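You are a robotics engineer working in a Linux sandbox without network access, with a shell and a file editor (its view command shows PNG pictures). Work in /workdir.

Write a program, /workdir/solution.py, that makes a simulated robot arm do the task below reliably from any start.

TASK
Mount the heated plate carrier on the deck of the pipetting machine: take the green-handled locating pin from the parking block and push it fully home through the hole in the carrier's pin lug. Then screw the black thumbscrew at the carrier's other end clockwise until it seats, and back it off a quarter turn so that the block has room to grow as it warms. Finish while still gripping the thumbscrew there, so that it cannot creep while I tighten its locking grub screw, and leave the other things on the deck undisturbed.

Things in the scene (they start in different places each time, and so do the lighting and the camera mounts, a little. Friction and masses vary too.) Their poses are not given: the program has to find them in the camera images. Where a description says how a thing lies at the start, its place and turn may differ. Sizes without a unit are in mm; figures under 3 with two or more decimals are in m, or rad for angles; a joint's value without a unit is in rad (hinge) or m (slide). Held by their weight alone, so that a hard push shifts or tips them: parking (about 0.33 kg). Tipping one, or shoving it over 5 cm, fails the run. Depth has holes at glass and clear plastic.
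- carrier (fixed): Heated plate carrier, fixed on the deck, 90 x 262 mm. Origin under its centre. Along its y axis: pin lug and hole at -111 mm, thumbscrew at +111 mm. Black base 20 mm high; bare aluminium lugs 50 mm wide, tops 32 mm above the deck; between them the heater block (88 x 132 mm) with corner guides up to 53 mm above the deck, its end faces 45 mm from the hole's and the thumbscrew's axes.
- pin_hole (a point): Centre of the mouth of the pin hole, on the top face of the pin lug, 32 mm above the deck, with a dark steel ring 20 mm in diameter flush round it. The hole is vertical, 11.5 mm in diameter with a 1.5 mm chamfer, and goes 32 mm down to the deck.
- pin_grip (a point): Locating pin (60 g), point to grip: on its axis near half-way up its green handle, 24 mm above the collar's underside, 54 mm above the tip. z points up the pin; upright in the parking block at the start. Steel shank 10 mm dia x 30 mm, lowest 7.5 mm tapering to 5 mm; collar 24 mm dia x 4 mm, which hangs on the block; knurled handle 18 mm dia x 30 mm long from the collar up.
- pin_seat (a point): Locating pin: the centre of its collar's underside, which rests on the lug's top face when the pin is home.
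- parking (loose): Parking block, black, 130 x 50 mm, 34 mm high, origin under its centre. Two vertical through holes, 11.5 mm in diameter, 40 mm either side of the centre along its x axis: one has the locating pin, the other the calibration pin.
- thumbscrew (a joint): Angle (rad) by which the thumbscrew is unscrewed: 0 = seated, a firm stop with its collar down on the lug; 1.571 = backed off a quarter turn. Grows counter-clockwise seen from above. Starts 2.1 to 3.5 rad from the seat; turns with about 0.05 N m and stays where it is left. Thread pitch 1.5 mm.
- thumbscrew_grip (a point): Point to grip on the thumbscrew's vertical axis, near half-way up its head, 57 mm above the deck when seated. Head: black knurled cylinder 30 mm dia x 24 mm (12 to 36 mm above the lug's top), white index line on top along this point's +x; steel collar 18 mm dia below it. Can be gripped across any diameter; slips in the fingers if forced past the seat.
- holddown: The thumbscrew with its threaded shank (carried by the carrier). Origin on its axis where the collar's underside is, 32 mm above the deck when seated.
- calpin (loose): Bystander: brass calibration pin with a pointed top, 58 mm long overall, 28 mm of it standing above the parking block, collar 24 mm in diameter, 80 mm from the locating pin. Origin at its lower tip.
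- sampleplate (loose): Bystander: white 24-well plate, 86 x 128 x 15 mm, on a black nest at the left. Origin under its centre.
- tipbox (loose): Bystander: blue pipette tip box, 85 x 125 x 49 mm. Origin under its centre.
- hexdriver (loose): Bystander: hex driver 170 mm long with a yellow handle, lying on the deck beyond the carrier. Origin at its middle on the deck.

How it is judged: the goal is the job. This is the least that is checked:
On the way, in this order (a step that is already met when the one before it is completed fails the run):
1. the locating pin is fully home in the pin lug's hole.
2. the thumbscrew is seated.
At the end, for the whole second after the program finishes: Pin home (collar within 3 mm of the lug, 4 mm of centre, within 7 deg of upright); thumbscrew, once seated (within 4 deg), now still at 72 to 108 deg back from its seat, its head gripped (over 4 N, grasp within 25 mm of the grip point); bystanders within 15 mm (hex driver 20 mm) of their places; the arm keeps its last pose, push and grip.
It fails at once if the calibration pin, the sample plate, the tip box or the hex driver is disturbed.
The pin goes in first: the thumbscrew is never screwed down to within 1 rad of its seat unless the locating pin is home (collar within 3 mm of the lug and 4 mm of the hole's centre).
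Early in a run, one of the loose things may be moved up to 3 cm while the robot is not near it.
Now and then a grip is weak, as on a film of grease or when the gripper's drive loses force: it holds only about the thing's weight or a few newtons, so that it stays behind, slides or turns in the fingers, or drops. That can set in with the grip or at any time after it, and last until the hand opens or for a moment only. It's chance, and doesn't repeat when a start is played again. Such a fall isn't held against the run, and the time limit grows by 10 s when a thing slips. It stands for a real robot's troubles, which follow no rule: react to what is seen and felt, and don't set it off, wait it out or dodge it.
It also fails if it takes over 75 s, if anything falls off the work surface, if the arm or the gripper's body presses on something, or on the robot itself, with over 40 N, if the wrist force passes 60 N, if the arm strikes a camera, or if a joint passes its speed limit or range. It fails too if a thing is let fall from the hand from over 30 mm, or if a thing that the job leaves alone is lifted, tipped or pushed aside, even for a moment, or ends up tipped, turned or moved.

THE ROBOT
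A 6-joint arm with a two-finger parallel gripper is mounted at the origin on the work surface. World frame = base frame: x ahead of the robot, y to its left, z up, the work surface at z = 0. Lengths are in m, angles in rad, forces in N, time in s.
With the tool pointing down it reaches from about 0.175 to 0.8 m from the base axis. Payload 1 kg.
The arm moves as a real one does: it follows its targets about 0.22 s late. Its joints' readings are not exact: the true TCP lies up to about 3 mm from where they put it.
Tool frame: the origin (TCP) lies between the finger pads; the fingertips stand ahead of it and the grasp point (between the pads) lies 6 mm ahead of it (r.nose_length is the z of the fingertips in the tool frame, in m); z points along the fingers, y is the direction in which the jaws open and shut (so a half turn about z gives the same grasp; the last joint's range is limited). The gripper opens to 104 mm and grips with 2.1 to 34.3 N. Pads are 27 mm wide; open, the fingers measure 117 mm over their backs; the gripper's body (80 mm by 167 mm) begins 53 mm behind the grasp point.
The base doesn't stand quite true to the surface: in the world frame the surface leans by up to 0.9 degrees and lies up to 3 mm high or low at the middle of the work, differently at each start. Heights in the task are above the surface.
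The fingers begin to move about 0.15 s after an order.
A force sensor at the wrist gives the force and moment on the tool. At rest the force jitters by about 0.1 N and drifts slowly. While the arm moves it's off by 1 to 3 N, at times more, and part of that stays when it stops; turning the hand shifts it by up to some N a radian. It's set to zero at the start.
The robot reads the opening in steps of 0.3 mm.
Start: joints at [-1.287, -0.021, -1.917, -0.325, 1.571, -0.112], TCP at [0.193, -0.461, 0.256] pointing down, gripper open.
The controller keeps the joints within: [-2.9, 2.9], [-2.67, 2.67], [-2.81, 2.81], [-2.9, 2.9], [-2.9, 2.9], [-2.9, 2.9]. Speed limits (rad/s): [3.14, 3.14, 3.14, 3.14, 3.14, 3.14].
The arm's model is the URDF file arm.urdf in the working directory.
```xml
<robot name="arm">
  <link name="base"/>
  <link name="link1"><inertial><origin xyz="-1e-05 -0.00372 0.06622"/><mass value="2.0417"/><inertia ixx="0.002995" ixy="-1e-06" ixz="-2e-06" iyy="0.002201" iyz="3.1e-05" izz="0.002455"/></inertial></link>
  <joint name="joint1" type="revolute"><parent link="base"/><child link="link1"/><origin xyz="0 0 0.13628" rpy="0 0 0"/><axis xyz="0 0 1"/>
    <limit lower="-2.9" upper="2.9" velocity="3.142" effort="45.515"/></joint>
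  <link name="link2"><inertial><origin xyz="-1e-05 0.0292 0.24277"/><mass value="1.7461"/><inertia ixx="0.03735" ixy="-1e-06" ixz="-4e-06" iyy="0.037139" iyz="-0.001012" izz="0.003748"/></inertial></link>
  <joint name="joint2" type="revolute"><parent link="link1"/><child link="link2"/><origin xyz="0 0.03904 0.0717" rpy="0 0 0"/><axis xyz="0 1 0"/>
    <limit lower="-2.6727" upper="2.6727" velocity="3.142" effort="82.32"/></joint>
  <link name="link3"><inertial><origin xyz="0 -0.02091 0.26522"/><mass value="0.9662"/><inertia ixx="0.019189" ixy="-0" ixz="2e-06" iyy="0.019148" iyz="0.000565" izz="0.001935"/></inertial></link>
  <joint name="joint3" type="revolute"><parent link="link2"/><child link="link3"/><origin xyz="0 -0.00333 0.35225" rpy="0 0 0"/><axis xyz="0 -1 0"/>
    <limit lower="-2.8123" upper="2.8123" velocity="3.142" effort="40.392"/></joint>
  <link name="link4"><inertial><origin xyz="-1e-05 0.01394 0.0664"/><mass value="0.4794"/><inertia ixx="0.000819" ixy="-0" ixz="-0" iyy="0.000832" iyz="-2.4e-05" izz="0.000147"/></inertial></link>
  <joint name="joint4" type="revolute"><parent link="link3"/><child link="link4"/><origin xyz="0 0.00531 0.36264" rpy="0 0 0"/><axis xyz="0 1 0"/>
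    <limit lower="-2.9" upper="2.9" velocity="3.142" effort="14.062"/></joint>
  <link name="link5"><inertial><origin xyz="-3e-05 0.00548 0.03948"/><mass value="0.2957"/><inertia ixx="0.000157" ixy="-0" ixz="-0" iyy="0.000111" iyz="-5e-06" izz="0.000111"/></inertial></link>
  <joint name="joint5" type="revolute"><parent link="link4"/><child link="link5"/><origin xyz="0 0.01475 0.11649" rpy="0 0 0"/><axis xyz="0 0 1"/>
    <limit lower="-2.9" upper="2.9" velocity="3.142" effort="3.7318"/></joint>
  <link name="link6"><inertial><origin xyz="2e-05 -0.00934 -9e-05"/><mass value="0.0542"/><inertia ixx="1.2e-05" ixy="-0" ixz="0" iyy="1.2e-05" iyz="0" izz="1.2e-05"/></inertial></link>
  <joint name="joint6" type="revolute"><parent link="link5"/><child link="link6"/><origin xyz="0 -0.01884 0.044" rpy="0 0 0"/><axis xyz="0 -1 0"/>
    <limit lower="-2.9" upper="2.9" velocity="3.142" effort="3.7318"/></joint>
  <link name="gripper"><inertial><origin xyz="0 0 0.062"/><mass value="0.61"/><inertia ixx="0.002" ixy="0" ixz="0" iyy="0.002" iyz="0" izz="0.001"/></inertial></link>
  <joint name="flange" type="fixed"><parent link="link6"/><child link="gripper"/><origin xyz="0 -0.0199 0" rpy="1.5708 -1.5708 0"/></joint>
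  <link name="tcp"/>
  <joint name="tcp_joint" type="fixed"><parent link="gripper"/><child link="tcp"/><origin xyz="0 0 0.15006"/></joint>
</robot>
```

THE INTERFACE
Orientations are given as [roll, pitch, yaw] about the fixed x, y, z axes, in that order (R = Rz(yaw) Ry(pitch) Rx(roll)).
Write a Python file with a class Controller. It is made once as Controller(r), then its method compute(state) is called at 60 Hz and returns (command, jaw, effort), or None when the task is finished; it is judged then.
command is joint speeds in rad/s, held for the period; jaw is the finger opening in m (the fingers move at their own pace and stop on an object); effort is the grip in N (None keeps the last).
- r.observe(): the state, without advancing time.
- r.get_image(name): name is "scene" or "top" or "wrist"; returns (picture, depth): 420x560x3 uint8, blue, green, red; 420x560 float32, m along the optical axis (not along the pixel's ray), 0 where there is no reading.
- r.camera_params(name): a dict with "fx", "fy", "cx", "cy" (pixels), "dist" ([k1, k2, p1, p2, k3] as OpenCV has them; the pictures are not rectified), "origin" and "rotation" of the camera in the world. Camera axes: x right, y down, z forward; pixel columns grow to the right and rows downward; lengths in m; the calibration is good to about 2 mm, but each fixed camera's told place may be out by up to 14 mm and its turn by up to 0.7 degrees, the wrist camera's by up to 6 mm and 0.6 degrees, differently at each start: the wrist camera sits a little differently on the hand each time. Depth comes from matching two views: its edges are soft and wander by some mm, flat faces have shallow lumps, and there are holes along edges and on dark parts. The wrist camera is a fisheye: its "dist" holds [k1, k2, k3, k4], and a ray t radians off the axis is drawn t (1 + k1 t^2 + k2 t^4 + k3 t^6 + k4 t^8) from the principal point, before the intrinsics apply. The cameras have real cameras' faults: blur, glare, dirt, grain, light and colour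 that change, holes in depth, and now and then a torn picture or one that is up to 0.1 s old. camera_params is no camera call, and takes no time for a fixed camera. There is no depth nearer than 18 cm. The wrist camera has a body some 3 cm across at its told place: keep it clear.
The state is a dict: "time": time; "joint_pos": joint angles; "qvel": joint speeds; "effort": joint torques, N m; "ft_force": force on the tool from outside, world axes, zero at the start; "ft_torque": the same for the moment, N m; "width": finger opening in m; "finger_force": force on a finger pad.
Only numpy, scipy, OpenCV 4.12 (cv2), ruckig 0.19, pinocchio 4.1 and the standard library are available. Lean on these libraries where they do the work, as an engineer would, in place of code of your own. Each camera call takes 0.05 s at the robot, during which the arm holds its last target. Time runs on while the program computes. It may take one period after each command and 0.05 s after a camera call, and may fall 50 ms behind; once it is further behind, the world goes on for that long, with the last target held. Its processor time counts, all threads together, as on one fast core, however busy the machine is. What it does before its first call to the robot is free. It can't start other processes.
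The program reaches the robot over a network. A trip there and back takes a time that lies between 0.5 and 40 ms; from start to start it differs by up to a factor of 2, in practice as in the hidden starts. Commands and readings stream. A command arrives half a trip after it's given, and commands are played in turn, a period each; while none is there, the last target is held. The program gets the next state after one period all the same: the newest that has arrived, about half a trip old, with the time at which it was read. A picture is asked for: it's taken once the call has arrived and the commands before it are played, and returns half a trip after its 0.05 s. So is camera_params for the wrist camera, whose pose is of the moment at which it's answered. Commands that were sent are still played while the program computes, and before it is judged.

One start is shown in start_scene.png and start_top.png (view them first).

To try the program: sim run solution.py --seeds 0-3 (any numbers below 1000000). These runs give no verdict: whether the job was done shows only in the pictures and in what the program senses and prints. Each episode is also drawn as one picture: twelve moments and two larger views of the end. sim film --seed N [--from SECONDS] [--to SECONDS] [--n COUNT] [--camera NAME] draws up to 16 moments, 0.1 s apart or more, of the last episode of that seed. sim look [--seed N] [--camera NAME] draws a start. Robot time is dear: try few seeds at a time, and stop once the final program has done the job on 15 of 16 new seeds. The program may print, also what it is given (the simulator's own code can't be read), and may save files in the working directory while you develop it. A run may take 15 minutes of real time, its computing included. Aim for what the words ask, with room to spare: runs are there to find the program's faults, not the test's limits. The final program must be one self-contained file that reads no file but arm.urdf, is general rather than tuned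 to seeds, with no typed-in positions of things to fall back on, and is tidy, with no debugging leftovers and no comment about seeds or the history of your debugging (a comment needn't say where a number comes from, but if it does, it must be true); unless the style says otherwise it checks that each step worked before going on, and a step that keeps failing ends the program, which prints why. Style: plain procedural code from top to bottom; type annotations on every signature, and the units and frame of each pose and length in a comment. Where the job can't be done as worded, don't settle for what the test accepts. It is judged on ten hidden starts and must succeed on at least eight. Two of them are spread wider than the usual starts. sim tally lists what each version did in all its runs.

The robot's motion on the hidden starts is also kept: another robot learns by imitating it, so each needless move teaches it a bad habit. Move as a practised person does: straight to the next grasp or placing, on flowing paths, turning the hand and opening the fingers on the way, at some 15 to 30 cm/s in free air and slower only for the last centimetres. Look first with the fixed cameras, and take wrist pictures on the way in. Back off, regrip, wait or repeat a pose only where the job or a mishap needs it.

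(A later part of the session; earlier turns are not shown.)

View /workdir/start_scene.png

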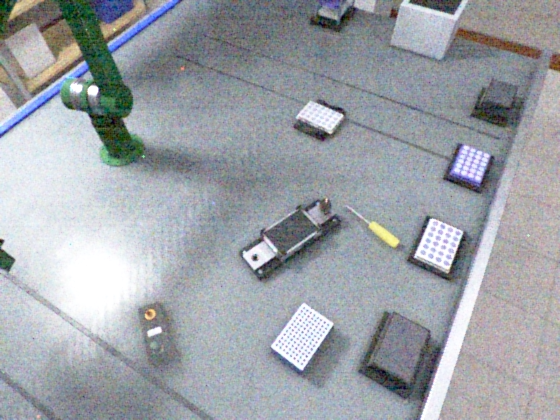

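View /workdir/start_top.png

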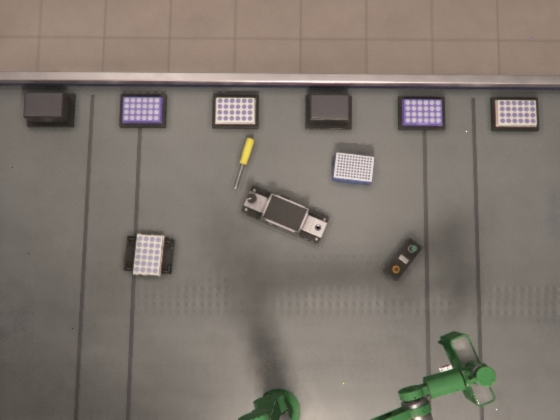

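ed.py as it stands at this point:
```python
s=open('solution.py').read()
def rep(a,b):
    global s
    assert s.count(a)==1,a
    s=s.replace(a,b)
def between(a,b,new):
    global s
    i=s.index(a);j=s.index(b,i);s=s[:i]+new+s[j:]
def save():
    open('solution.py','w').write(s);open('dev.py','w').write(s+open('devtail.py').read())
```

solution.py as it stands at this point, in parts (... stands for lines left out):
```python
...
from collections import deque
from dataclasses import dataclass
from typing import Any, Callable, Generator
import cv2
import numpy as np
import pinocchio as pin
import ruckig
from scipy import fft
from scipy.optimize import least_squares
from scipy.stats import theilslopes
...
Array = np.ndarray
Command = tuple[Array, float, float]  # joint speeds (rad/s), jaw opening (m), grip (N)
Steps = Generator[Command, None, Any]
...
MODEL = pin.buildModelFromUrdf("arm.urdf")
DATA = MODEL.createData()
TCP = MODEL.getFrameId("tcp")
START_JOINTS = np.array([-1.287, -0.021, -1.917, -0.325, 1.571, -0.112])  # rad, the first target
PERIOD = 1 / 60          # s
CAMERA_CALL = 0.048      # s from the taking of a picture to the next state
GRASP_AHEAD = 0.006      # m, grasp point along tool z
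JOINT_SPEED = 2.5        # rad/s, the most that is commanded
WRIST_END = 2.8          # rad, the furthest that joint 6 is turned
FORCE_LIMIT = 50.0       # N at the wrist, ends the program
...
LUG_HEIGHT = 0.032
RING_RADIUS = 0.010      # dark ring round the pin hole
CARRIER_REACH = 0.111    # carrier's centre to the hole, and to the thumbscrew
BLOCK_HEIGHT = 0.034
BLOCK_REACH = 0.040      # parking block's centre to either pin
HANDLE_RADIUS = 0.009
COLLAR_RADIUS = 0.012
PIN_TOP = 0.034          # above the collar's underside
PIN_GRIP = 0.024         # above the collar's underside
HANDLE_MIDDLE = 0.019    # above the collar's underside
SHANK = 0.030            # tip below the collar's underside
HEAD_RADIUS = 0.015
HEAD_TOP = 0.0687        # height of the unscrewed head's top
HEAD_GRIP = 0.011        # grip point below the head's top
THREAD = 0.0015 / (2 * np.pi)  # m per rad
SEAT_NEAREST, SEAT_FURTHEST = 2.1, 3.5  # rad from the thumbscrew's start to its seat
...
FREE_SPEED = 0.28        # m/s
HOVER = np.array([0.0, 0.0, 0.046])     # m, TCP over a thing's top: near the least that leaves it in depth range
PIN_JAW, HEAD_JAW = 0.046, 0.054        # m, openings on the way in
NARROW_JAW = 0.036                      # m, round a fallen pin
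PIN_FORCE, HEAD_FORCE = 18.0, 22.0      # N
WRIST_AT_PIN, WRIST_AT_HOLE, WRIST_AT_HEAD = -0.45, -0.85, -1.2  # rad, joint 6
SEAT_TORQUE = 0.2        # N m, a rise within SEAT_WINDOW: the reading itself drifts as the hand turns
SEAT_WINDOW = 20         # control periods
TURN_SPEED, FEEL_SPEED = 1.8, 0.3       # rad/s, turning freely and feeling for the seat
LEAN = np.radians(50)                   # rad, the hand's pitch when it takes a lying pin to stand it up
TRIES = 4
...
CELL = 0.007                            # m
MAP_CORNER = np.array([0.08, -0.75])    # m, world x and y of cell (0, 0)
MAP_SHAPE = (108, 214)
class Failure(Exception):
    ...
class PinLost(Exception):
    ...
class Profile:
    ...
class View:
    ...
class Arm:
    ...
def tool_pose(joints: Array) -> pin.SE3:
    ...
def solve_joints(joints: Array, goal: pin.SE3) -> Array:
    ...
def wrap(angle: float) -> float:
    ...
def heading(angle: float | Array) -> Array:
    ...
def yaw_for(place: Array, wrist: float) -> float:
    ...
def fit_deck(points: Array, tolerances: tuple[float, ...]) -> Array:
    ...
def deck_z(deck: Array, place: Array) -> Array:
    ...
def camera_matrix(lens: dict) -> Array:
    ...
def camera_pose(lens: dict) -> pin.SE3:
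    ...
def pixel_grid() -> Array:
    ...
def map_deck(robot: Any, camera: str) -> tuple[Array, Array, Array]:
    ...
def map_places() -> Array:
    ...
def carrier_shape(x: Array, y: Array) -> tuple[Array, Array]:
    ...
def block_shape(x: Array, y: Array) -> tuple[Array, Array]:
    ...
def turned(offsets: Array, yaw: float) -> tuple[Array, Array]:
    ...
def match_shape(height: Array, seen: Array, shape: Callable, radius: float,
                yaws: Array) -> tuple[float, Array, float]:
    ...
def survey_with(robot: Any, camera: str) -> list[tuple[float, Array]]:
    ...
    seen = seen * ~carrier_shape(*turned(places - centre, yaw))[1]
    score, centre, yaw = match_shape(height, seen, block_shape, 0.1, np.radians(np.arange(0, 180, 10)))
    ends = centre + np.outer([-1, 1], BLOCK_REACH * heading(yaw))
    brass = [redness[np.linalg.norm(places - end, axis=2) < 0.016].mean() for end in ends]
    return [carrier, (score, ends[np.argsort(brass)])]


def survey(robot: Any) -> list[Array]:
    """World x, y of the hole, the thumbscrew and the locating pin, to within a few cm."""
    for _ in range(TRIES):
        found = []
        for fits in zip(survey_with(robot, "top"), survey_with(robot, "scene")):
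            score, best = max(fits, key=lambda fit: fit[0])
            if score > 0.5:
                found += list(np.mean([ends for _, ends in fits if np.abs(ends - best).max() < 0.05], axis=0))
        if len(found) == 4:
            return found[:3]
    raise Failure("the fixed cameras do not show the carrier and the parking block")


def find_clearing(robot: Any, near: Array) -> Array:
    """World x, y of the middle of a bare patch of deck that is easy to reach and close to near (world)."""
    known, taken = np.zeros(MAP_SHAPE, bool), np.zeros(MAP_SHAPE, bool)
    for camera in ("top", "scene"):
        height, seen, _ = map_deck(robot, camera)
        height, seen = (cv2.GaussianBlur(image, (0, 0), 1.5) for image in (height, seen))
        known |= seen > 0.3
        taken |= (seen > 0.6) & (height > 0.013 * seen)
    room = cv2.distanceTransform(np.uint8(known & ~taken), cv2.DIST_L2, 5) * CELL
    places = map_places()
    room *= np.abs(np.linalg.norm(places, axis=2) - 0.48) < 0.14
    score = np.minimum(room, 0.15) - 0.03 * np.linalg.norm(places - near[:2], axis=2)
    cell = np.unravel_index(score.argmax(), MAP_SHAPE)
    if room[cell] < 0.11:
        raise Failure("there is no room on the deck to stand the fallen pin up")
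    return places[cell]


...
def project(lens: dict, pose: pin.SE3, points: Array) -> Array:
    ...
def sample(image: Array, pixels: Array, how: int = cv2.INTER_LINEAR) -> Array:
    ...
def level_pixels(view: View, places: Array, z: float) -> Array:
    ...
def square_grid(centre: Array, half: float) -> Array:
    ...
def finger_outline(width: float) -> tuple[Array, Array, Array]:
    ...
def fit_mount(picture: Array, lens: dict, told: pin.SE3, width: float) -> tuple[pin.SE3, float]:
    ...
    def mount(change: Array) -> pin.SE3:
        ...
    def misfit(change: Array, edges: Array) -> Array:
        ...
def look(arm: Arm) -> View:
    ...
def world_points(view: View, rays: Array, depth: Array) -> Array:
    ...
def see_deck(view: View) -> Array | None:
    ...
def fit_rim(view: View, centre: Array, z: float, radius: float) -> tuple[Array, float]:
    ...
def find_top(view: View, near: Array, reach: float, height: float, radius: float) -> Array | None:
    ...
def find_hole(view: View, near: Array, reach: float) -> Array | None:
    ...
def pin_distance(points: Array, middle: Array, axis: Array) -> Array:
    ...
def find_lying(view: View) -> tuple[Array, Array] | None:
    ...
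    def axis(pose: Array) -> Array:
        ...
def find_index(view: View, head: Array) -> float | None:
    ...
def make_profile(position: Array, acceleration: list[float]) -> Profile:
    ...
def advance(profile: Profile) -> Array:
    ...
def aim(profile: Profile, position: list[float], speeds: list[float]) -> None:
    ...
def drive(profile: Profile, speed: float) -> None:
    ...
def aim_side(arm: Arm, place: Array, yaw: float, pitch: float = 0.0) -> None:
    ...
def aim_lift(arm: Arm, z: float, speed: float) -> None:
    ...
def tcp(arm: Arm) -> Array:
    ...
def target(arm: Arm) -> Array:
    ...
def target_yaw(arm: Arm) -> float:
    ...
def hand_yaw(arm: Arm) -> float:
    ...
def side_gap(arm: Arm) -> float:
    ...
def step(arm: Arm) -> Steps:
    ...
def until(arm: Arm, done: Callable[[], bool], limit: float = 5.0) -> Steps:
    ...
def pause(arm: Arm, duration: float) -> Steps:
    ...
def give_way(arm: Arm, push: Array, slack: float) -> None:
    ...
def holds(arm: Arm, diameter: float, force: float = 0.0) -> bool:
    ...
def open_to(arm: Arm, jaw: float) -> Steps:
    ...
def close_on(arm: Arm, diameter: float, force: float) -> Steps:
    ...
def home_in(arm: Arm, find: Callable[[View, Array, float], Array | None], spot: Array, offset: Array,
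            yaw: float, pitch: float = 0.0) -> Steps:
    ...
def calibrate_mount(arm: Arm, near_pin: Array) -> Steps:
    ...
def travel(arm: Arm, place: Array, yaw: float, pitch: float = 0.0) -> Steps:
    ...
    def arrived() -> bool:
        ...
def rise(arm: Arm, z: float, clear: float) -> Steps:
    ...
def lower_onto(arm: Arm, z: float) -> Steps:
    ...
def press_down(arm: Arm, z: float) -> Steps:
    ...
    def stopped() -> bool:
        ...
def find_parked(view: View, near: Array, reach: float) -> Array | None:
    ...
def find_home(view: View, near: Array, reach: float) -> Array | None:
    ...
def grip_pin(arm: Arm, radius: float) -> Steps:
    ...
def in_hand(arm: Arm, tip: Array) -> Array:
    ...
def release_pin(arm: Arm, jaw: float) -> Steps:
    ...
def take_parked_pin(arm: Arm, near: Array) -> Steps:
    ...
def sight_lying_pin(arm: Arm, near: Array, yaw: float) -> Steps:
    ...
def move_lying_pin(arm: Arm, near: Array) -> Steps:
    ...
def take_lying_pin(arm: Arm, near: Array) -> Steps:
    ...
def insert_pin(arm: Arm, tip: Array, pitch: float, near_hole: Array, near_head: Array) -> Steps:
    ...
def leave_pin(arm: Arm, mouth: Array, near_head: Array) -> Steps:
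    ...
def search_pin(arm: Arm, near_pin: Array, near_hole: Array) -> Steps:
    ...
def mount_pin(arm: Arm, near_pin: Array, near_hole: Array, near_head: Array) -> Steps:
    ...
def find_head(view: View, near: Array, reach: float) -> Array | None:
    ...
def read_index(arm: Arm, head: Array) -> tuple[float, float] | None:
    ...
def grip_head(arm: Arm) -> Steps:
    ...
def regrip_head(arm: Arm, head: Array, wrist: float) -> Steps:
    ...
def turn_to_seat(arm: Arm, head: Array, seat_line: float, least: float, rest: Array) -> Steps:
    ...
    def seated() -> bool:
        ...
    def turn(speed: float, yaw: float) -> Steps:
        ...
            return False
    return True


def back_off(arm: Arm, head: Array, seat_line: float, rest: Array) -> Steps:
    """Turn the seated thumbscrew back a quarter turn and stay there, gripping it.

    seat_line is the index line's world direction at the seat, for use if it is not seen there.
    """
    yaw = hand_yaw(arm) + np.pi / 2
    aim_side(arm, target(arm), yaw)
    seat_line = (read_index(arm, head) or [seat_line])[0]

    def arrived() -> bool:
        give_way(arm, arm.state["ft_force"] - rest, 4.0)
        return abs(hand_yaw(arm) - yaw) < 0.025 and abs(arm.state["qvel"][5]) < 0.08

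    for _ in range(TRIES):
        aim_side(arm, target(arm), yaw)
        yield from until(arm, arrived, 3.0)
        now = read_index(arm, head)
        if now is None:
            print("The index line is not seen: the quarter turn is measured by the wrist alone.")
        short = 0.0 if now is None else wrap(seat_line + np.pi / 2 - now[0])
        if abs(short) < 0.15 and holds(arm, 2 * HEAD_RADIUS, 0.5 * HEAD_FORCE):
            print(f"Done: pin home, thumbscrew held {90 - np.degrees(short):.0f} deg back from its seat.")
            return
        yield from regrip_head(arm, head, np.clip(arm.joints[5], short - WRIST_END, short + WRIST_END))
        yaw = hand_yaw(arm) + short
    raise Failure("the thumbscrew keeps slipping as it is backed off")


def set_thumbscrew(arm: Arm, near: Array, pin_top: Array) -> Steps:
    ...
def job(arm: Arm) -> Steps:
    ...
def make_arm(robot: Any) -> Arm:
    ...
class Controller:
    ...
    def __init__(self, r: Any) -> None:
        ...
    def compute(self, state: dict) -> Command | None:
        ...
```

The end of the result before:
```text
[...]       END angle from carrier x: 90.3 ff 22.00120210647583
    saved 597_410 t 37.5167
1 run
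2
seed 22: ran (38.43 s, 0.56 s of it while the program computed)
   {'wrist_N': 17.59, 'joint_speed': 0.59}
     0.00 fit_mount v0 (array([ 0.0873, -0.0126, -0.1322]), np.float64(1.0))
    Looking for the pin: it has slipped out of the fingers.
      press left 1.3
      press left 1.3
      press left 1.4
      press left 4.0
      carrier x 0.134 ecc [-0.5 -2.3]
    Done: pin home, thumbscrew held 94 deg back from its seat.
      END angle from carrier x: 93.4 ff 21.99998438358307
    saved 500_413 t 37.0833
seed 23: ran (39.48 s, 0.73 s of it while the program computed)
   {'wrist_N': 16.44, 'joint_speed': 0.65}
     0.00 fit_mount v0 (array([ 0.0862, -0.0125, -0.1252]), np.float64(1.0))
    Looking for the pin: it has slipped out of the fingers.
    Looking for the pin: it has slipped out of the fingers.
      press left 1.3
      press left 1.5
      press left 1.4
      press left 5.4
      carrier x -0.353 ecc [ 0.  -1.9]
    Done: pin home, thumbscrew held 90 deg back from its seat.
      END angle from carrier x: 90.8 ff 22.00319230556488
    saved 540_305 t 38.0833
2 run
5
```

```bash
cd /workdir; python - <<'E'
from ed import *
between("def survey(robot","def find_clearing",'''def survey(robot: Any) -> list[Array]:
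    """World x, y of the hole, the thumbscrew and the locating pin, to within a few cm."""
    for tries_left in reversed(range(TRIES)):
        found = []
        for fits in zip(survey_with(robot, "top"), survey_with(robot, "scene")):
            good = [ends for score, ends in sorted(fits, key=lambda fit: -fit[0]) if score > 0.5]
            alike = [ends for ends in good if np.abs(ends - good[0]).max() < 0.06]
            if good and (len(alike) == len(good) or not tries_left):  # in the end, trust the better fit
                found += list(np.mean(alike, axis=0))
        if len(found) == 4:
            return found[:3]
    raise Failure("the fixed cameras do not show the carrier and the parking block")


''')
rep('''    seat_line = (read_index(arm, head) or [seat_line])[0]
''','''    seen = read_index(arm, head)
    if seen is not None:
        print(f"Seat felt, with the index line {np.degrees(wrap(seen[0] - seat_line)):.0f} deg from where expected.")
        seat_line = seen[0]
''')
rep("seat_line is the index line's world direction at the seat, for use if it is not seen there.","seat_line is the index line's expected world direction at the seat, for use if it is not seen there.\n    head (world) and rest are as for turn_to_seat.")
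save()
E
awk 'length>120{print FILENAME": "FNR}' solution.py; wc -l solution.py; sed -n '1,125p;/^# -* motion/,$p' solution.py | head -420
```

```bash
cd /workdir; sed -n '/^def insert_pin/,$p' solution.py
```

```text
1103 solution.py
"""Mount the heated plate carrier: locating pin home, thumbscrew seated and backed off a quarter turn.

Units are m, rad, N and s. Positions are in the world (base) frame unless a comment says otherwise.
A "height" is measured from the deck; a "z" is a world coordinate.
Functions that move the arm are generators which yield one command per control period.
"""
from collections import deque
from dataclasses import dataclass
from typing import Any, Callable, Generator

import cv2
import numpy as np
import pinocchio as pin
import ruckig
from scipy import fft
from scipy.optimize import least_squares
from scipy.stats import theilslopes

cv2.setNumThreads(1)

Array = np.ndarray
Command = tuple[Array, float, float]  # joint speeds (rad/s), jaw opening (m), grip (N)
Steps = Generator[Command, None, Any]

# The robot.
MODEL = pin.buildModelFromUrdf("arm.urdf")
DATA = MODEL.createData()
TCP = MODEL.getFrameId("tcp")
START_JOINTS = np.array([-1.287, -0.021, -1.917, -0.325, 1.571, -0.112])  # rad, the first target
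PERIOD = 1 / 60          # s
CAMERA_CALL = 0.048      # s from the taking of a picture to the next state
GRASP_AHEAD = 0.006      # m, grasp point along tool z
JOINT_SPEED = 2.5        # rad/s, the most that is commanded
WRIST_END = 2.8          # rad, the furthest that joint 6 is turned
FORCE_LIMIT = 50.0       # N at the wrist, ends the program

# The things, in m.
LUG_HEIGHT = 0.032
RING_RADIUS = 0.010      # dark ring round the pin hole
CARRIER_REACH = 0.111    # carrier's centre to the hole, and to the thumbscrew
BLOCK_HEIGHT = 0.034
BLOCK_REACH = 0.040      # parking block's centre to either pin
HANDLE_RADIUS = 0.009
COLLAR_RADIUS = 0.012
PIN_TOP = 0.034          # above the collar's underside
PIN_GRIP = 0.024         # above the collar's underside
HANDLE_MIDDLE = 0.019    # above the collar's underside
SHANK = 0.030            # tip below the collar's underside
HEAD_RADIUS = 0.015
HEAD_TOP = 0.0687        # height of the unscrewed head's top
HEAD_GRIP = 0.011        # grip point below the head's top
THREAD = 0.0015 / (2 * np.pi)  # m per rad
SEAT_NEAREST, SEAT_FURTHEST = 2.1, 3.5  # rad from the thumbscrew's start to its seat

# The motion.
FREE_SPEED = 0.28        # m/s
HOVER = np.array([0.0, 0.0, 0.046])     # m, TCP over a thing's top: near the least that leaves it in depth range
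PIN_JAW, HEAD_JAW = 0.046, 0.054        # m, openings on the way in
NARROW_JAW = 0.036                      # m, round a fallen pin
PIN_FORCE, HEAD_FORCE = 18.0, 22.0      # N
WRIST_AT_PIN, WRIST_AT_HOLE, WRIST_AT_HEAD = -0.45, -0.85, -1.2  # rad, joint 6
SEAT_TORQUE = 0.2        # N m, a rise within SEAT_WINDOW: the reading itself drifts as the hand turns
SEAT_WINDOW = 20         # control periods
TURN_SPEED, FEEL_SPEED = 1.8, 0.3       # rad/s, turning freely and feeling for the seat
LEAN = np.radians(50)                   # rad, the hand's pitch when it takes a lying pin to stand it up
TRIES = 4

# Height maps from the fixed cameras cover the arm's reach.
CELL = 0.007                            # m
MAP_CORNER = np.array([0.08, -0.75])    # m, world x and y of cell (0, 0)
MAP_SHAPE = (108, 214)


class Failure(Exception):
    """A step has failed for good."""


class PinLost(Exception):
    """The pin is not in the fingers, or not where it was expected."""


@dataclass
class Profile:
    """A jerk-limited motion of a few coordinates, whose goal may change on the way."""
    planner: ruckig.Ruckig
    now: ruckig.InputParameter
    next: ruckig.OutputParameter


@dataclass
class View:
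    """A wrist picture."""
    picture: Array   # float32, blue, green, red
    depth: Array     # m along the optical axis
    pose: pin.SE3    # camera in the world
    lens: dict
    rays: Array      # per pixel: camera-frame ray with z = 1


@dataclass
class Arm:
    """The robot, its newest state and the motion in progress."""
    robot: Any
    state: dict
    joints: Array    # rad, the present joint target
    side: Profile    # TCP x, y (m) and roll, pitch, yaw (rad)
    lift: Profile    # TCP z (m)
    lens: dict       # wrist camera
    rays: Array
    mount: pin.SE3   # wrist camera in the tool frame
    jaw: float       # m
    effort: float = PIN_FORCE
    carrying: bool = False


# ---------------------------------------------------------------- geometry

def tool_pose(joints: Array) -> pin.SE3:
    """The tool frame in the world."""
    pin.framesForwardKinematics(MODEL, DATA, joints)
    return DATA.oMf[TCP].copy()


def solve_joints(joints: Array, goal: pin.SE3) -> Array:
    """The joints, close to the given ones, that put the tool at goal (world)."""
# ---------------------------------------------------------------- motion

def make_profile(position: Array, acceleration: list[float]) -> Profile:
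    """A profile at rest at position."""
    count = len(position)
    now = ruckig.InputParameter(count)
    now.current_position = now.target_position = list(position)
    now.max_velocity = [FREE_SPEED] * count
    now.max_acceleration = acceleration
    now.max_jerk = [8 * limit for limit in acceleration]
    return Profile(ruckig.Ruckig(count, PERIOD), now, ruckig.OutputParameter(count))


def advance(profile: Profile) -> Array:
    """The profile's position one period later."""
    try:
        profile.now.synchronization = ruckig.Synchronization.Phase
        profile.planner.update(profile.now, profile.next)
    except ruckig.RuckigError:
        profile.now.synchronization = ruckig.Synchronization.No
        profile.planner.update(profile.now, profile.next)
    profile.next.pass_to_input(profile.now)
    return np.array(profile.now.current_position)


def aim(profile: Profile, position: list[float], speeds: list[float]) -> None:
    """Send the profile to rest at position. A speed limit is never set below the present speed."""
    now = profile.now
    now.control_interface = ruckig.ControlInterface.Position
    now.target_position, now.target_velocity = position, [0.0] * len(position)
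    now.max_velocity = list(np.maximum(speeds, np.abs(now.current_velocity)))


def drive(profile: Profile, speed: float) -> None:
    """Keep the profile's last coordinate (z, or yaw) moving at speed, and the others at rest."""
    profile.now.control_interface = ruckig.ControlInterface.Velocity
    profile.now.target_velocity = [0.0] * (profile.now.degrees_of_freedom - 1) + [speed]


def aim_side(arm: Arm, place: Array, yaw: float, pitch: float = 0.0) -> None:
    """Head for the TCP place (world x, y) with the tool's yaw and pitch."""
    way = np.abs(place[:2] - target(arm)[:2]) + 1e-6
    speed = FREE_SPEED * way.max() / np.linalg.norm(way)
    aim(arm.side, [place[0], place[1], np.pi, pitch, yaw], [speed, speed, 1.0, 1.0, TURN_SPEED])


def aim_lift(arm: Arm, z: float, speed: float) -> None:
    """Head for the TCP's world z at speed (m/s) at most."""
    aim(arm.lift, [z], [speed])


def tcp(arm: Arm) -> Array:
    """Where the TCP is (world)."""
    return tool_pose(arm.state["joint_pos"]).translation


def target(arm: Arm) -> Array:
    """Where the TCP is being commanded (world), which is ahead of where it is."""
    return np.array([*arm.side.now.current_position[:2], *arm.lift.now.current_position])


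def target_yaw(arm: Arm) -> float:
    """The tool's commanded yaw."""
    return arm.side.now.current_position[4]


def hand_yaw(arm: Arm) -> float:
    """The tool's yaw, counted in the same turn as the commanded one."""
    yaw = pin.rpy.matrixToRpy(tool_pose(arm.state["joint_pos"]).rotation)[2]
    return target_yaw(arm) + wrap(yaw - target_yaw(arm))


def side_gap(arm: Arm) -> float:
    """Level distance (m) from the TCP to where it is heading."""
    return np.linalg.norm(tcp(arm)[:2] - arm.side.now.target_position[:2])


def step(arm: Arm) -> Steps:
    """Play one period of the motion."""
    if np.linalg.norm(arm.state["ft_force"]) > FORCE_LIMIT:
        raise Failure("the hand has met too much force")
    if arm.carrying and arm.state["width"] < 1.4 * HANDLE_RADIUS:
        raise PinLost("it has slipped out of the fingers")
    side, lift = advance(arm.side), advance(arm.lift)
    goal = pin.SE3(pin.rpy.rpyToMatrix(side[2:]), np.r_[side[:2], lift])
    speeds = (solve_joints(arm.joints, goal) - arm.joints) / PERIOD
    speeds /= max(1.0, np.abs(speeds).max() / JOINT_SPEED)
    arm.joints = arm.joints + speeds * PERIOD
    yield speeds, arm.jaw, arm.effort


def until(arm: Arm, done: Callable[[], bool], limit: float = 5.0) -> Steps:
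    """Play the motion until done() holds or limit (s) has passed; returns whether it holds."""
    for _ in range(round(limit / PERIOD)):
        if done():
            return True
        yield from step(arm)
    return done()


def pause(arm: Arm, duration: float) -> Steps:
    """Play the motion for duration (s)."""
    yield from until(arm, lambda: False, duration)


def give_way(arm: Arm, push: Array, slack: float) -> None:
    """Shift the level target for one period along the part of push (N, world) that exceeds slack (N)."""
    size = np.linalg.norm(push[:2])
    if size > slack:
        shift = np.r_[push[:2] / size * min(0.0005 * (size - slack), 0.008) * PERIOD, 0, 0, 0]
        arm.side.now.current_position = list(arm.side.now.current_position + shift)
        arm.side.now.target_position = list(arm.side.now.target_position + shift)


def holds(arm: Arm, diameter: float, force: float = 0.0) -> bool:
    """Whether the fingers stand on a thing of that diameter (m) with at least force (N)."""
    return abs(arm.state["width"] - diameter) < 0.003 and arm.state["finger_force"] >= force


def open_to(arm: Arm, jaw: float) -> Steps:
    """Open the fingers to jaw (m); returns as soon as they have let go."""
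    arm.jaw = jaw
    free = min(arm.state["width"] + 0.003, jaw - 0.002)
    if not (yield from until(arm, lambda: arm.state["width"] > free, 1.5)):
        raise Failure("the fingers do not open")


def close_on(arm: Arm, diameter: float, force: float) -> Steps:
    """Close on a thing of that diameter (m) with force (N), afresh if the hold is weak; returns whether it is firm."""
    for _ in range(TRIES):
        arm.jaw, arm.effort = 0.0, force
        if (yield from until(arm, lambda: holds(arm, diameter, 0.7 * force), 1.0)):
            return True
        if not holds(arm, diameter):
            break
        print("The grip is weak.")
        yield from open_to(arm, diameter + 0.01)
    return False


def home_in(arm: Arm, find: Callable[[View, Array, float], Array | None], spot: Array, offset: Array,
            yaw: float, pitch: float = 0.0) -> Steps:
    """Swoop to offset (m, world) from a thing near spot (world), finding it in pictures on the way in.

    Returns the thing's place (world) once two pictures agree on it, or None.
    """
    sightings = []
    # At each picture: the level distance (m) still to go, and how far above the offset (m) the hand is heading.
    for gap, above in ((0.09, 0.02), (0.03, 0.01), (0.005, 0.0), (0.003, 0.0),
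                       (0.003, 0.0), (0.003, 0.03), (0.003, 0.03), (0.003, 0.015)):
        goal = spot + offset + [0, 0, above]
        way = (goal - target(arm))[:2]
        if gap > 0.05:  # stop short of a rough place, so as not to overshoot the true one
            goal[:2] -= way * 0.015 / max(np.linalg.norm(way), 0.1)
        drop = target(arm)[2] - goal[2]
        aim_side(arm, goal, yaw, pitch)
        aim_lift(arm, goal[2], max(0.04, drop / (0.2 + side_gap(arm) / FREE_SPEED)) if drop > 0 else 0.15)
        yield from pause(arm, 0.1)
        yield from until(arm, lambda: side_gap(arm) < gap and tcp(arm)[2] > goal[2] - 0.01)
        found = find(look(arm), spot, 0.035 if sightings else 0.08)
        if found is None:
            continue
        if gap < 0.01 and any(np.linalg.norm(found - earlier) < 0.002 for earlier in sightings):
            aim_side(arm, found + offset, yaw, pitch)
            return found
        spot = found
        sightings.append(found)
    return None


def calibrate_mount(arm: Arm, near_pin: Array) -> Steps:
    """Correct the wrist camera's told mount from a picture of the fingers against the bare deck.

    If something dark lies behind them, further pictures are taken on the way to near_pin (world x, y).
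    """
    aim_side(arm, near_pin, yaw_for(near_pin, WRIST_AT_PIN))
    best, best_share = None, 0.7
    for _ in range(6):
        mount, share = fit_mount(look(arm).picture, arm.lens, arm.mount, arm.state["width"])
        if share > best_share and np.linalg.norm(mount.translation - arm.mount.translation) < 0.01:
            best, best_share = mount, share
        if best_share > 0.93:
            break
        yield from pause(arm, 0.2)
    if best is None:
        raise Failure("the wrist camera does not show the fingers clearly")
    arm.mount = best


def travel(arm: Arm, place: Array, yaw: float, pitch: float = 0.0) -> Steps:
    """Bring the TCP to place (world) with the tool's yaw and pitch."""
    aim_side(arm, place, yaw, pitch)
    aim_lift(arm, place[2], 0.15)
    goal = pin.SE3(pin.rpy.rpyToMatrix(np.pi, pitch, yaw), np.array(place))

    def arrived() -> bool:
        error = goal.actInv(tool_pose(arm.state["joint_pos"]))
        return np.linalg.norm(error.translation) < 0.003 and np.linalg.norm(pin.log3(error.rotation)) < 0.02

    if not (yield from until(arm, arrived, 6.0)):
        raise Failure("the hand does not reach its goal")


def rise(arm: Arm, z: float, clear: float) -> Steps:
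    """Start straight up to the world z; returns when the TCP's target is above the world z clear."""
    aim_lift(arm, z, 0.15)
    yield from until(arm, lambda: target(arm)[2] > clear)


def lower_onto(arm: Arm, z: float) -> Steps:
    """Lower the open hand until its grasp point is about to reach the world z; returns whether it got there."""
    rest = arm.state["ft_force"]
    close = z + GRASP_AHEAD + 0.006
    yield from until(arm, lambda: side_gap(arm) < 0.006)
    aim_lift(arm, z + GRASP_AHEAD, 0.12)
    yield from until(arm, lambda: tcp(arm)[2] < close or arm.state["ft_force"][2] > rest[2] + 8)
    return tcp(arm)[2] < close


def press_down(arm: Arm, z: float) -> Steps:
    """Lower the TCP to the world z, giving way sideways, unless it is stopped; returns the distance (m) left."""
    rest = arm.state["ft_force"]

    def stopped() -> bool:
        push = arm.state["ft_force"] - rest
        give_way(arm, push, 2.5)
        return push[2] > 5.0

    for speed, above in ((0.10, 0.047), (0.04, 0.010), (0.012, 0.001)):  # m/s, down to m above z
        drive(arm.lift, -speed)
        yield from until(arm, lambda: stopped() or target(arm)[2] < z + above)
    aim_lift(arm, z, 0.012)
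    yield from until(arm, lambda: stopped() or tcp(arm)[2] < z + 0.0015, 1.0)
    aim_lift(arm, tcp(arm)[2], 0.05)
    return tcp(arm)[2] - z


# ---------------------------------------------------------------- the locating pin

def find_parked(view: View, near: Array, reach: float) -> Array | None:
    """World centre of the top of the pin, standing in the parking block."""
    return find_top(view, near, reach, BLOCK_HEIGHT + PIN_TOP, HANDLE_RADIUS)


def find_home(view: View, near: Array, reach: float) -> Array | None:
    """World centre of the top of the pin, standing home in the lug."""
    return find_top(view, near, reach, LUG_HEIGHT + PIN_TOP, HANDLE_RADIUS)


def grip_pin(arm: Arm, radius: float) -> Steps:
    """Close the fingers on the part of the pin that has the given radius (m)."""
    if not (yield from close_on(arm, 2 * radius, PIN_FORCE)):
        raise PinLost("the fingers did not get a firm hold")
    arm.carrying = True


def in_hand(arm: Arm, tip: Array) -> Array:
    """The just-gripped pin's tip (world) in the tool frame; the fingers have centred it along y."""
    return tool_pose(arm.state["joint_pos"]).actInv(tip) * [1, 0, 1]


def release_pin(arm: Arm, jaw: float) -> Steps:
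    """Let the pin go, opening to jaw (m)."""
    arm.carrying = False
    yield from open_to(arm, jaw)


def take_parked_pin(arm: Arm, near: Array) -> Steps:
    """Draw the pin, whose top is about at near (world), out of the parking block.

    Returns its tip in the tool frame, and the hand's pitch at which it is upright.
    """
    arm.jaw = PIN_JAW
    top = yield from home_in(arm, find_parked, near, HOVER, yaw_for(near, WRIST_AT_PIN))
    if top is None:
        raise PinLost("it is not seen in the parking block")
    if not (yield from lower_onto(arm, top[2] - PIN_TOP + PIN_GRIP)):
        raise PinLost("the fingers are blocked above it")
    yield from grip_pin(arm, HANDLE_RADIUS)
    tip = in_hand(arm, top - [0, 0, PIN_TOP + SHANK])
    yield from rise(arm, target(arm)[2] + 0.08, target(arm)[2] + SHANK + 0.008)
    return tip, 0.0


def sight_lying_pin(arm: Arm, near: Array, yaw: float) -> Steps:
    """Hover by the pin that lies near a place (world); returns its handle's middle and its axis once it is still."""
    yield from travel(arm, np.r_[near[:2] - 0.025 * heading(yaw), max(0.125, near[2] + 0.08)], yaw)
    earlier = None
    for _ in range(3 * TRIES):
        found = find_lying(look(arm))
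        if found and earlier and np.linalg.norm(found[0] - earlier[0]) < 0.0015 and found[1] @ earlier[1] > 0.99:
            return found
        earlier = found
        yield from pause(arm, 0.2)
    raise PinLost("it is not seen lying still")
```

```text
def insert_pin(arm: Arm, tip: Array, pitch: float, near_hole: Array, near_head: Array) -> Steps:
    """Push the held pin, with its tip at tip (tool frame), home into the hole near the world x, y.

    The hand has the given pitch. Returns the centre of the hole's mouth (world).
    """
    yaw, stand_off = yaw_for(near_hole, WRIST_AT_HOLE), 0.0
    if pitch:  # lean away from the heater block, and look from where the fingers do not hide the hole
        yaw, stand_off = np.arctan2(*(near_head - near_hole)[::-1]), 0.06
    offset = -pin.rpy.rpyToMatrix(np.pi, pitch, yaw) @ tip  # m, world, from the tip to the TCP
    hover = offset + np.r_[-stand_off * heading(yaw), 0.03 + stand_off / 4]
    mouth = yield from home_in(arm, find_hole, np.r_[near_hole, LUG_HEIGHT], hover, yaw, pitch)
    if mouth is None:
        raise Failure("the pin hole is not seen")
    missed = 0.9 * SHANK  # m of travel left, when the tip stops on the lug
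    for nudge in (0.0, 0.005, -0.005, 0.010, -0.010):  # m, along the way the pin can swing in the fingers
        aim_side(arm, mouth[:2] + offset[:2] + nudge * heading(yaw), yaw, pitch)
        yield from until(arm, lambda: side_gap(arm) < (0.003 if nudge or pitch else 0.006), 2.0)
        left = yield from press_down(arm, mouth[2] + offset[2] - SHANK - 0.005)
        if left < missed:
            return mouth
        print("The pin has missed the hole.")
        missed = left - 0.012  # it may have slid up in the fingers
        clear = tcp(arm)[2] + 0.012
        aim_lift(arm, clear, 0.08)
        yield from until(arm, lambda: tcp(arm)[2] > clear - 0.005)
    raise Failure("the pin does not go into the hole")


def leave_pin(arm: Arm, mouth: Array, near_head: Array) -> Steps:
    """Let go of the pin in the hole at mouth (world) and set off for near_head (world x, y).

    Returns the centre of the pin's top (world), which is seen on the way.
    """
    yield from release_pin(arm, HEAD_JAW)
    yield from rise(arm, mouth[2] + 0.10, mouth[2] + PIN_TOP + 0.035)
    aim_side(arm, near_head, yaw_for(near_head, WRIST_AT_HEAD))
    yield from until(arm, lambda: tcp(arm)[2] > mouth[2] + 0.08)
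    for _ in range(2):
        top = find_home(look(arm), mouth, 0.01)
        if top is not None:
            return top
    top = yield from home_in(arm, find_home, mouth + [0, 0, PIN_TOP], HOVER, yaw_for(mouth, WRIST_AT_HOLE))
    if top is None:
        raise PinLost("it is not seen home")
    return top


def search_pin(arm: Arm, near_pin: Array, near_hole: Array) -> Steps:
    """Look for a lost pin. Returns "parked", "home" or "lying", and its place (world)."""
    place = tcp(arm)[:2]
    aim_side(arm, place, target_yaw(arm), arm.side.now.current_position[3])
    aim_lift(arm, target(arm)[2], 0.15)
    yield from release_pin(arm, PIN_JAW)
    yield from rise(arm, 0.135, 0.10)
    for z, wrist in ((0.135, np.clip(arm.joints[5], -1.5, 1.5)), (0.26, 0.0), (0.26, -np.pi / 2)):
        yield from travel(arm, np.r_[place, z], yaw_for(place, wrist))
        view = look(arm)
        for top in (find_parked(view, near_pin, 0.06), find_home(view, near_hole, 0.035)):
            if top is not None:
                at_hole = np.linalg.norm(top[:2] - near_hole) < min(0.04, np.linalg.norm(top[:2] - near_pin))
                return "home" if at_hole else "parked", top
        lying = find_lying(view)
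        if lying is not None and abs(lying[1][2]) < 0.8:
            return "lying", lying[0]
    raise Failure("the locating pin is nowhere to be seen")


def mount_pin(arm: Arm, near_pin: Array, near_hole: Array, near_head: Array) -> Steps:
    """Move the pin from the parking block into the lug. The places are rough world x, y.

    Returns the centre of the pin's top (world) once it is seen home.
    """
    found, place = "parked", np.r_[near_pin, BLOCK_HEIGHT + PIN_TOP]
    for _ in range(TRIES):
        try:
            tip, pitch = yield from (take_parked_pin if found == "parked" else take_lying_pin)(arm, place)
            mouth = yield from insert_pin(arm, tip, pitch, near_hole, near_head)
            return (yield from leave_pin(arm, mouth, near_head + mouth[:2] - near_hole))
        except PinLost as reason:
            print(f"Looking for the pin: {reason}.")
        found, place = yield from search_pin(arm, near_pin, near_hole)
        if found == "home":
            return place
    raise Failure("the pin keeps getting lost")


# ---------------------------------------------------------------- the thumbscrew

def find_head(view: View, near: Array, reach: float) -> Array | None:
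    """World centre of the top of the thumbscrew's head."""
    return find_top(view, near, reach, HEAD_TOP, HEAD_RADIUS)


def read_index(arm: Arm, head: Array) -> tuple[float, float] | None:
    """The index line's direction in the world and relative to the hand (rad), or None if it is not seen."""
    for _ in range(2):
        view = look(arm)
        line = find_index(view, head)
        if line is not None:
            return line, line - pin.rpy.matrixToRpy((view.pose * arm.mount.inverse()).rotation)[2]
    return None


def grip_head(arm: Arm) -> Steps:
    """Close the fingers on the thumbscrew's head, which lies between them."""
    if not (yield from close_on(arm, 2 * HEAD_RADIUS, HEAD_FORCE)):
        raise Failure("the thumbscrew cannot be gripped")


def regrip_head(arm: Arm, head: Array, wrist: float) -> Steps:
    """Let go of the head (world), turn joint 6 to about wrist (rad) and grip afresh."""
    print("Gripping the thumbscrew afresh.")
    aim_side(arm, target(arm), target_yaw(arm))
    yield from open_to(arm, 2 * HEAD_RADIUS + 0.014)
    yaw = target_yaw(arm) + arm.joints[5] - wrist
    aim_side(arm, head, yaw)
    yield from until(arm, lambda: abs(hand_yaw(arm) - yaw) < 0.05)
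    yield from grip_head(arm)


def turn_to_seat(arm: Arm, head: Array, seat_line: float, least: float, rest: Array) -> Steps:
    """Turn the gripped thumbscrew clockwise; returns True when its seat is felt, False if the grip gives out.

    The turn is brisk until the index line nears the world direction seat_line, or for least (rad)
    if the line is not seen. rest is the wrist force (N, world) before the head was touched.
    """
    torques = deque([arm.state["ft_torque"][2]], SEAT_WINDOW)

    def seated() -> bool:
        return arm.state["ft_torque"][2] - torques[0] > SEAT_TORQUE

    def turn(speed: float, yaw: float) -> Steps:
        drive(arm.side, -speed)
        while not seated() and target_yaw(arm) > yaw and arm.joints[5] < WRIST_END - 0.2 * speed:
            torques.append(arm.state["ft_torque"][2])
            give_way(arm, arm.state["ft_force"] - rest, 4.0)
            yield from step(arm)

    first = read_index(arm, head)
    to_go = least if first is None else min((first[0] - seat_line + 1.0) % (2 * np.pi) - 1.0, SEAT_FURTHEST)
    expected = hand_yaw(arm) - max(to_go, 0.0)
    if to_go > 0.9:
        yield from turn(TURN_SPEED, expected + 0.48)
    while not seated():
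        yield from turn(FEEL_SPEED, min(expected, target_yaw(arm)) - 0.3)
        if seated():
            break
        now = read_index(arm, head)
        if (first and now and abs(wrap(now[1] - first[1])) > 0.12) or arm.joints[5] > WRIST_END - 0.2:
            return False
    return True


def back_off(arm: Arm, head: Array, seat_line: float, rest: Array) -> Steps:
    """Turn the seated thumbscrew back a quarter turn and stay there, gripping it.

    seat_line is the index line's expected world direction at the seat, for use if it is not seen there.
    head (world) and rest are as for turn_to_seat.
    """
    yaw = hand_yaw(arm) + np.pi / 2
    aim_side(arm, target(arm), yaw)
    seen = read_index(arm, head)
    if seen is not None:
        print(f"Seat felt, with the index line {np.degrees(wrap(seen[0] - seat_line)):.0f} deg from where expected.")
        seat_line = seen[0]

    def arrived() -> bool:
        give_way(arm, arm.state["ft_force"] - rest, 4.0)
        return abs(hand_yaw(arm) - yaw) < 0.025 and abs(arm.state["qvel"][5]) < 0.08

    for _ in range(TRIES):
        aim_side(arm, target(arm), yaw)
        yield from until(arm, arrived, 3.0)
        now = read_index(arm, head)
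        if now is None:
            print("The index line is not seen: the quarter turn is measured by the wrist alone.")
        short = 0.0 if now is None else wrap(seat_line + np.pi / 2 - now[0])
        if abs(short) < 0.15 and holds(arm, 2 * HEAD_RADIUS, 0.5 * HEAD_FORCE):
            print(f"Done: pin home, thumbscrew held {90 - np.degrees(short):.0f} deg back from its seat.")
            return
        yield from regrip_head(arm, head, np.clip(arm.joints[5], short - WRIST_END, short + WRIST_END))
        yaw = hand_yaw(arm) + short
    raise Failure("the thumbscrew keeps slipping as it is backed off")


def set_thumbscrew(arm: Arm, near: Array, pin_top: Array) -> Steps:
    """Seat the thumbscrew near the world x, y and back it off. pin_top (world) is on the mounted pin."""
    arm.jaw = HEAD_JAW
    spot = np.r_[near, pin_top[2] - PIN_TOP - LUG_HEIGHT + HEAD_TOP]
    head = yield from home_in(arm, find_head, spot, HOVER, yaw_for(near, WRIST_AT_HEAD))
    if head is None or abs(np.linalg.norm(head - pin_top) - 2 * CARRIER_REACH) > 0.012:
        raise Failure("the thumbscrew is not seen at its end of the carrier")
    if not (yield from lower_onto(arm, head[2] - HEAD_GRIP)):
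        raise Failure("the fingers are blocked above the thumbscrew")
    rest = arm.state["ft_force"]
    yield from grip_head(arm)

    # The index line comes to the seat pointing along the carrier's x axis.
    seat_line = np.arctan2(head[1] - pin_top[1], head[0] - pin_top[0]) - np.pi / 2
    for attempt in range(TRIES):
        if (yield from turn_to_seat(arm, head, seat_line, 0.0 if attempt else SEAT_NEAREST, rest)):
            yield from back_off(arm, head, seat_line, rest)
            return
        now = read_index(arm, head)
        to_go = SEAT_FURTHEST if now is None else (now[0] - seat_line + 1.0) % (2 * np.pi) - 1.0
        yield from regrip_head(arm, head, min(arm.joints[5], max(WRIST_AT_HEAD, WRIST_END - 0.6 - to_go)))
    raise Failure("the thumbscrew's seat is not felt")


# ---------------------------------------------------------------- the job

def job(arm: Arm) -> Steps:
    """The whole task."""
    near_hole, near_head, near_pin = survey(arm.robot)
    yield from calibrate_mount(arm, near_pin)
    pin_top = yield from mount_pin(arm, near_pin, near_hole, near_head)
    yield from set_thumbscrew(arm, near_head + pin_top[:2] - near_hole, pin_top)


def make_arm(robot: Any) -> Arm:
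    """The arm at rest at its start, with its wrist camera's mount as told."""
    lens = robot.camera_params("wrist")
    rays = cv2.fisheye.undistortPoints(pixel_grid(), camera_matrix(lens), lens["dist"])
    rays = np.dstack([rays, np.ones(rays.shape[:2])]).astype(np.float32)
    state = robot.observe()
    mount = tool_pose(state["joint_pos"]).actInv(camera_pose(lens))
    joints = np.clip(START_JOINTS, state["joint_pos"] - 0.006, state["joint_pos"] + 0.006)
    pose = tool_pose(joints)
    roll, pitch, yaw = pin.rpy.matrixToRpy(pose.rotation)
    side = make_profile(np.r_[pose.translation[:2], roll % (2 * np.pi), pitch, yaw], [0.8, 0.8, 3.0, 3.0, 7.0])
    lift = make_profile(pose.translation[2:], [0.8])
    return Arm(robot, state, joints, side, lift, lens, rays, mount, state["width"])


class Controller:
    """Plays the job one command at a time."""

    def __init__(self, r: Any) -> None:
        self.robot = r
        self.arm: Arm | None = None
        self.steps: Steps | None = None

    def compute(self, state: dict) -> Command | None:
        try:
            if self.arm is None:
                self.arm = make_arm(self.robot)
                self.steps = job(self.arm)
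            self.arm.state = state
            return next(self.steps, None)
        except Failure as failure:
            print(f"Stopped: {failure}.")
            return None
```

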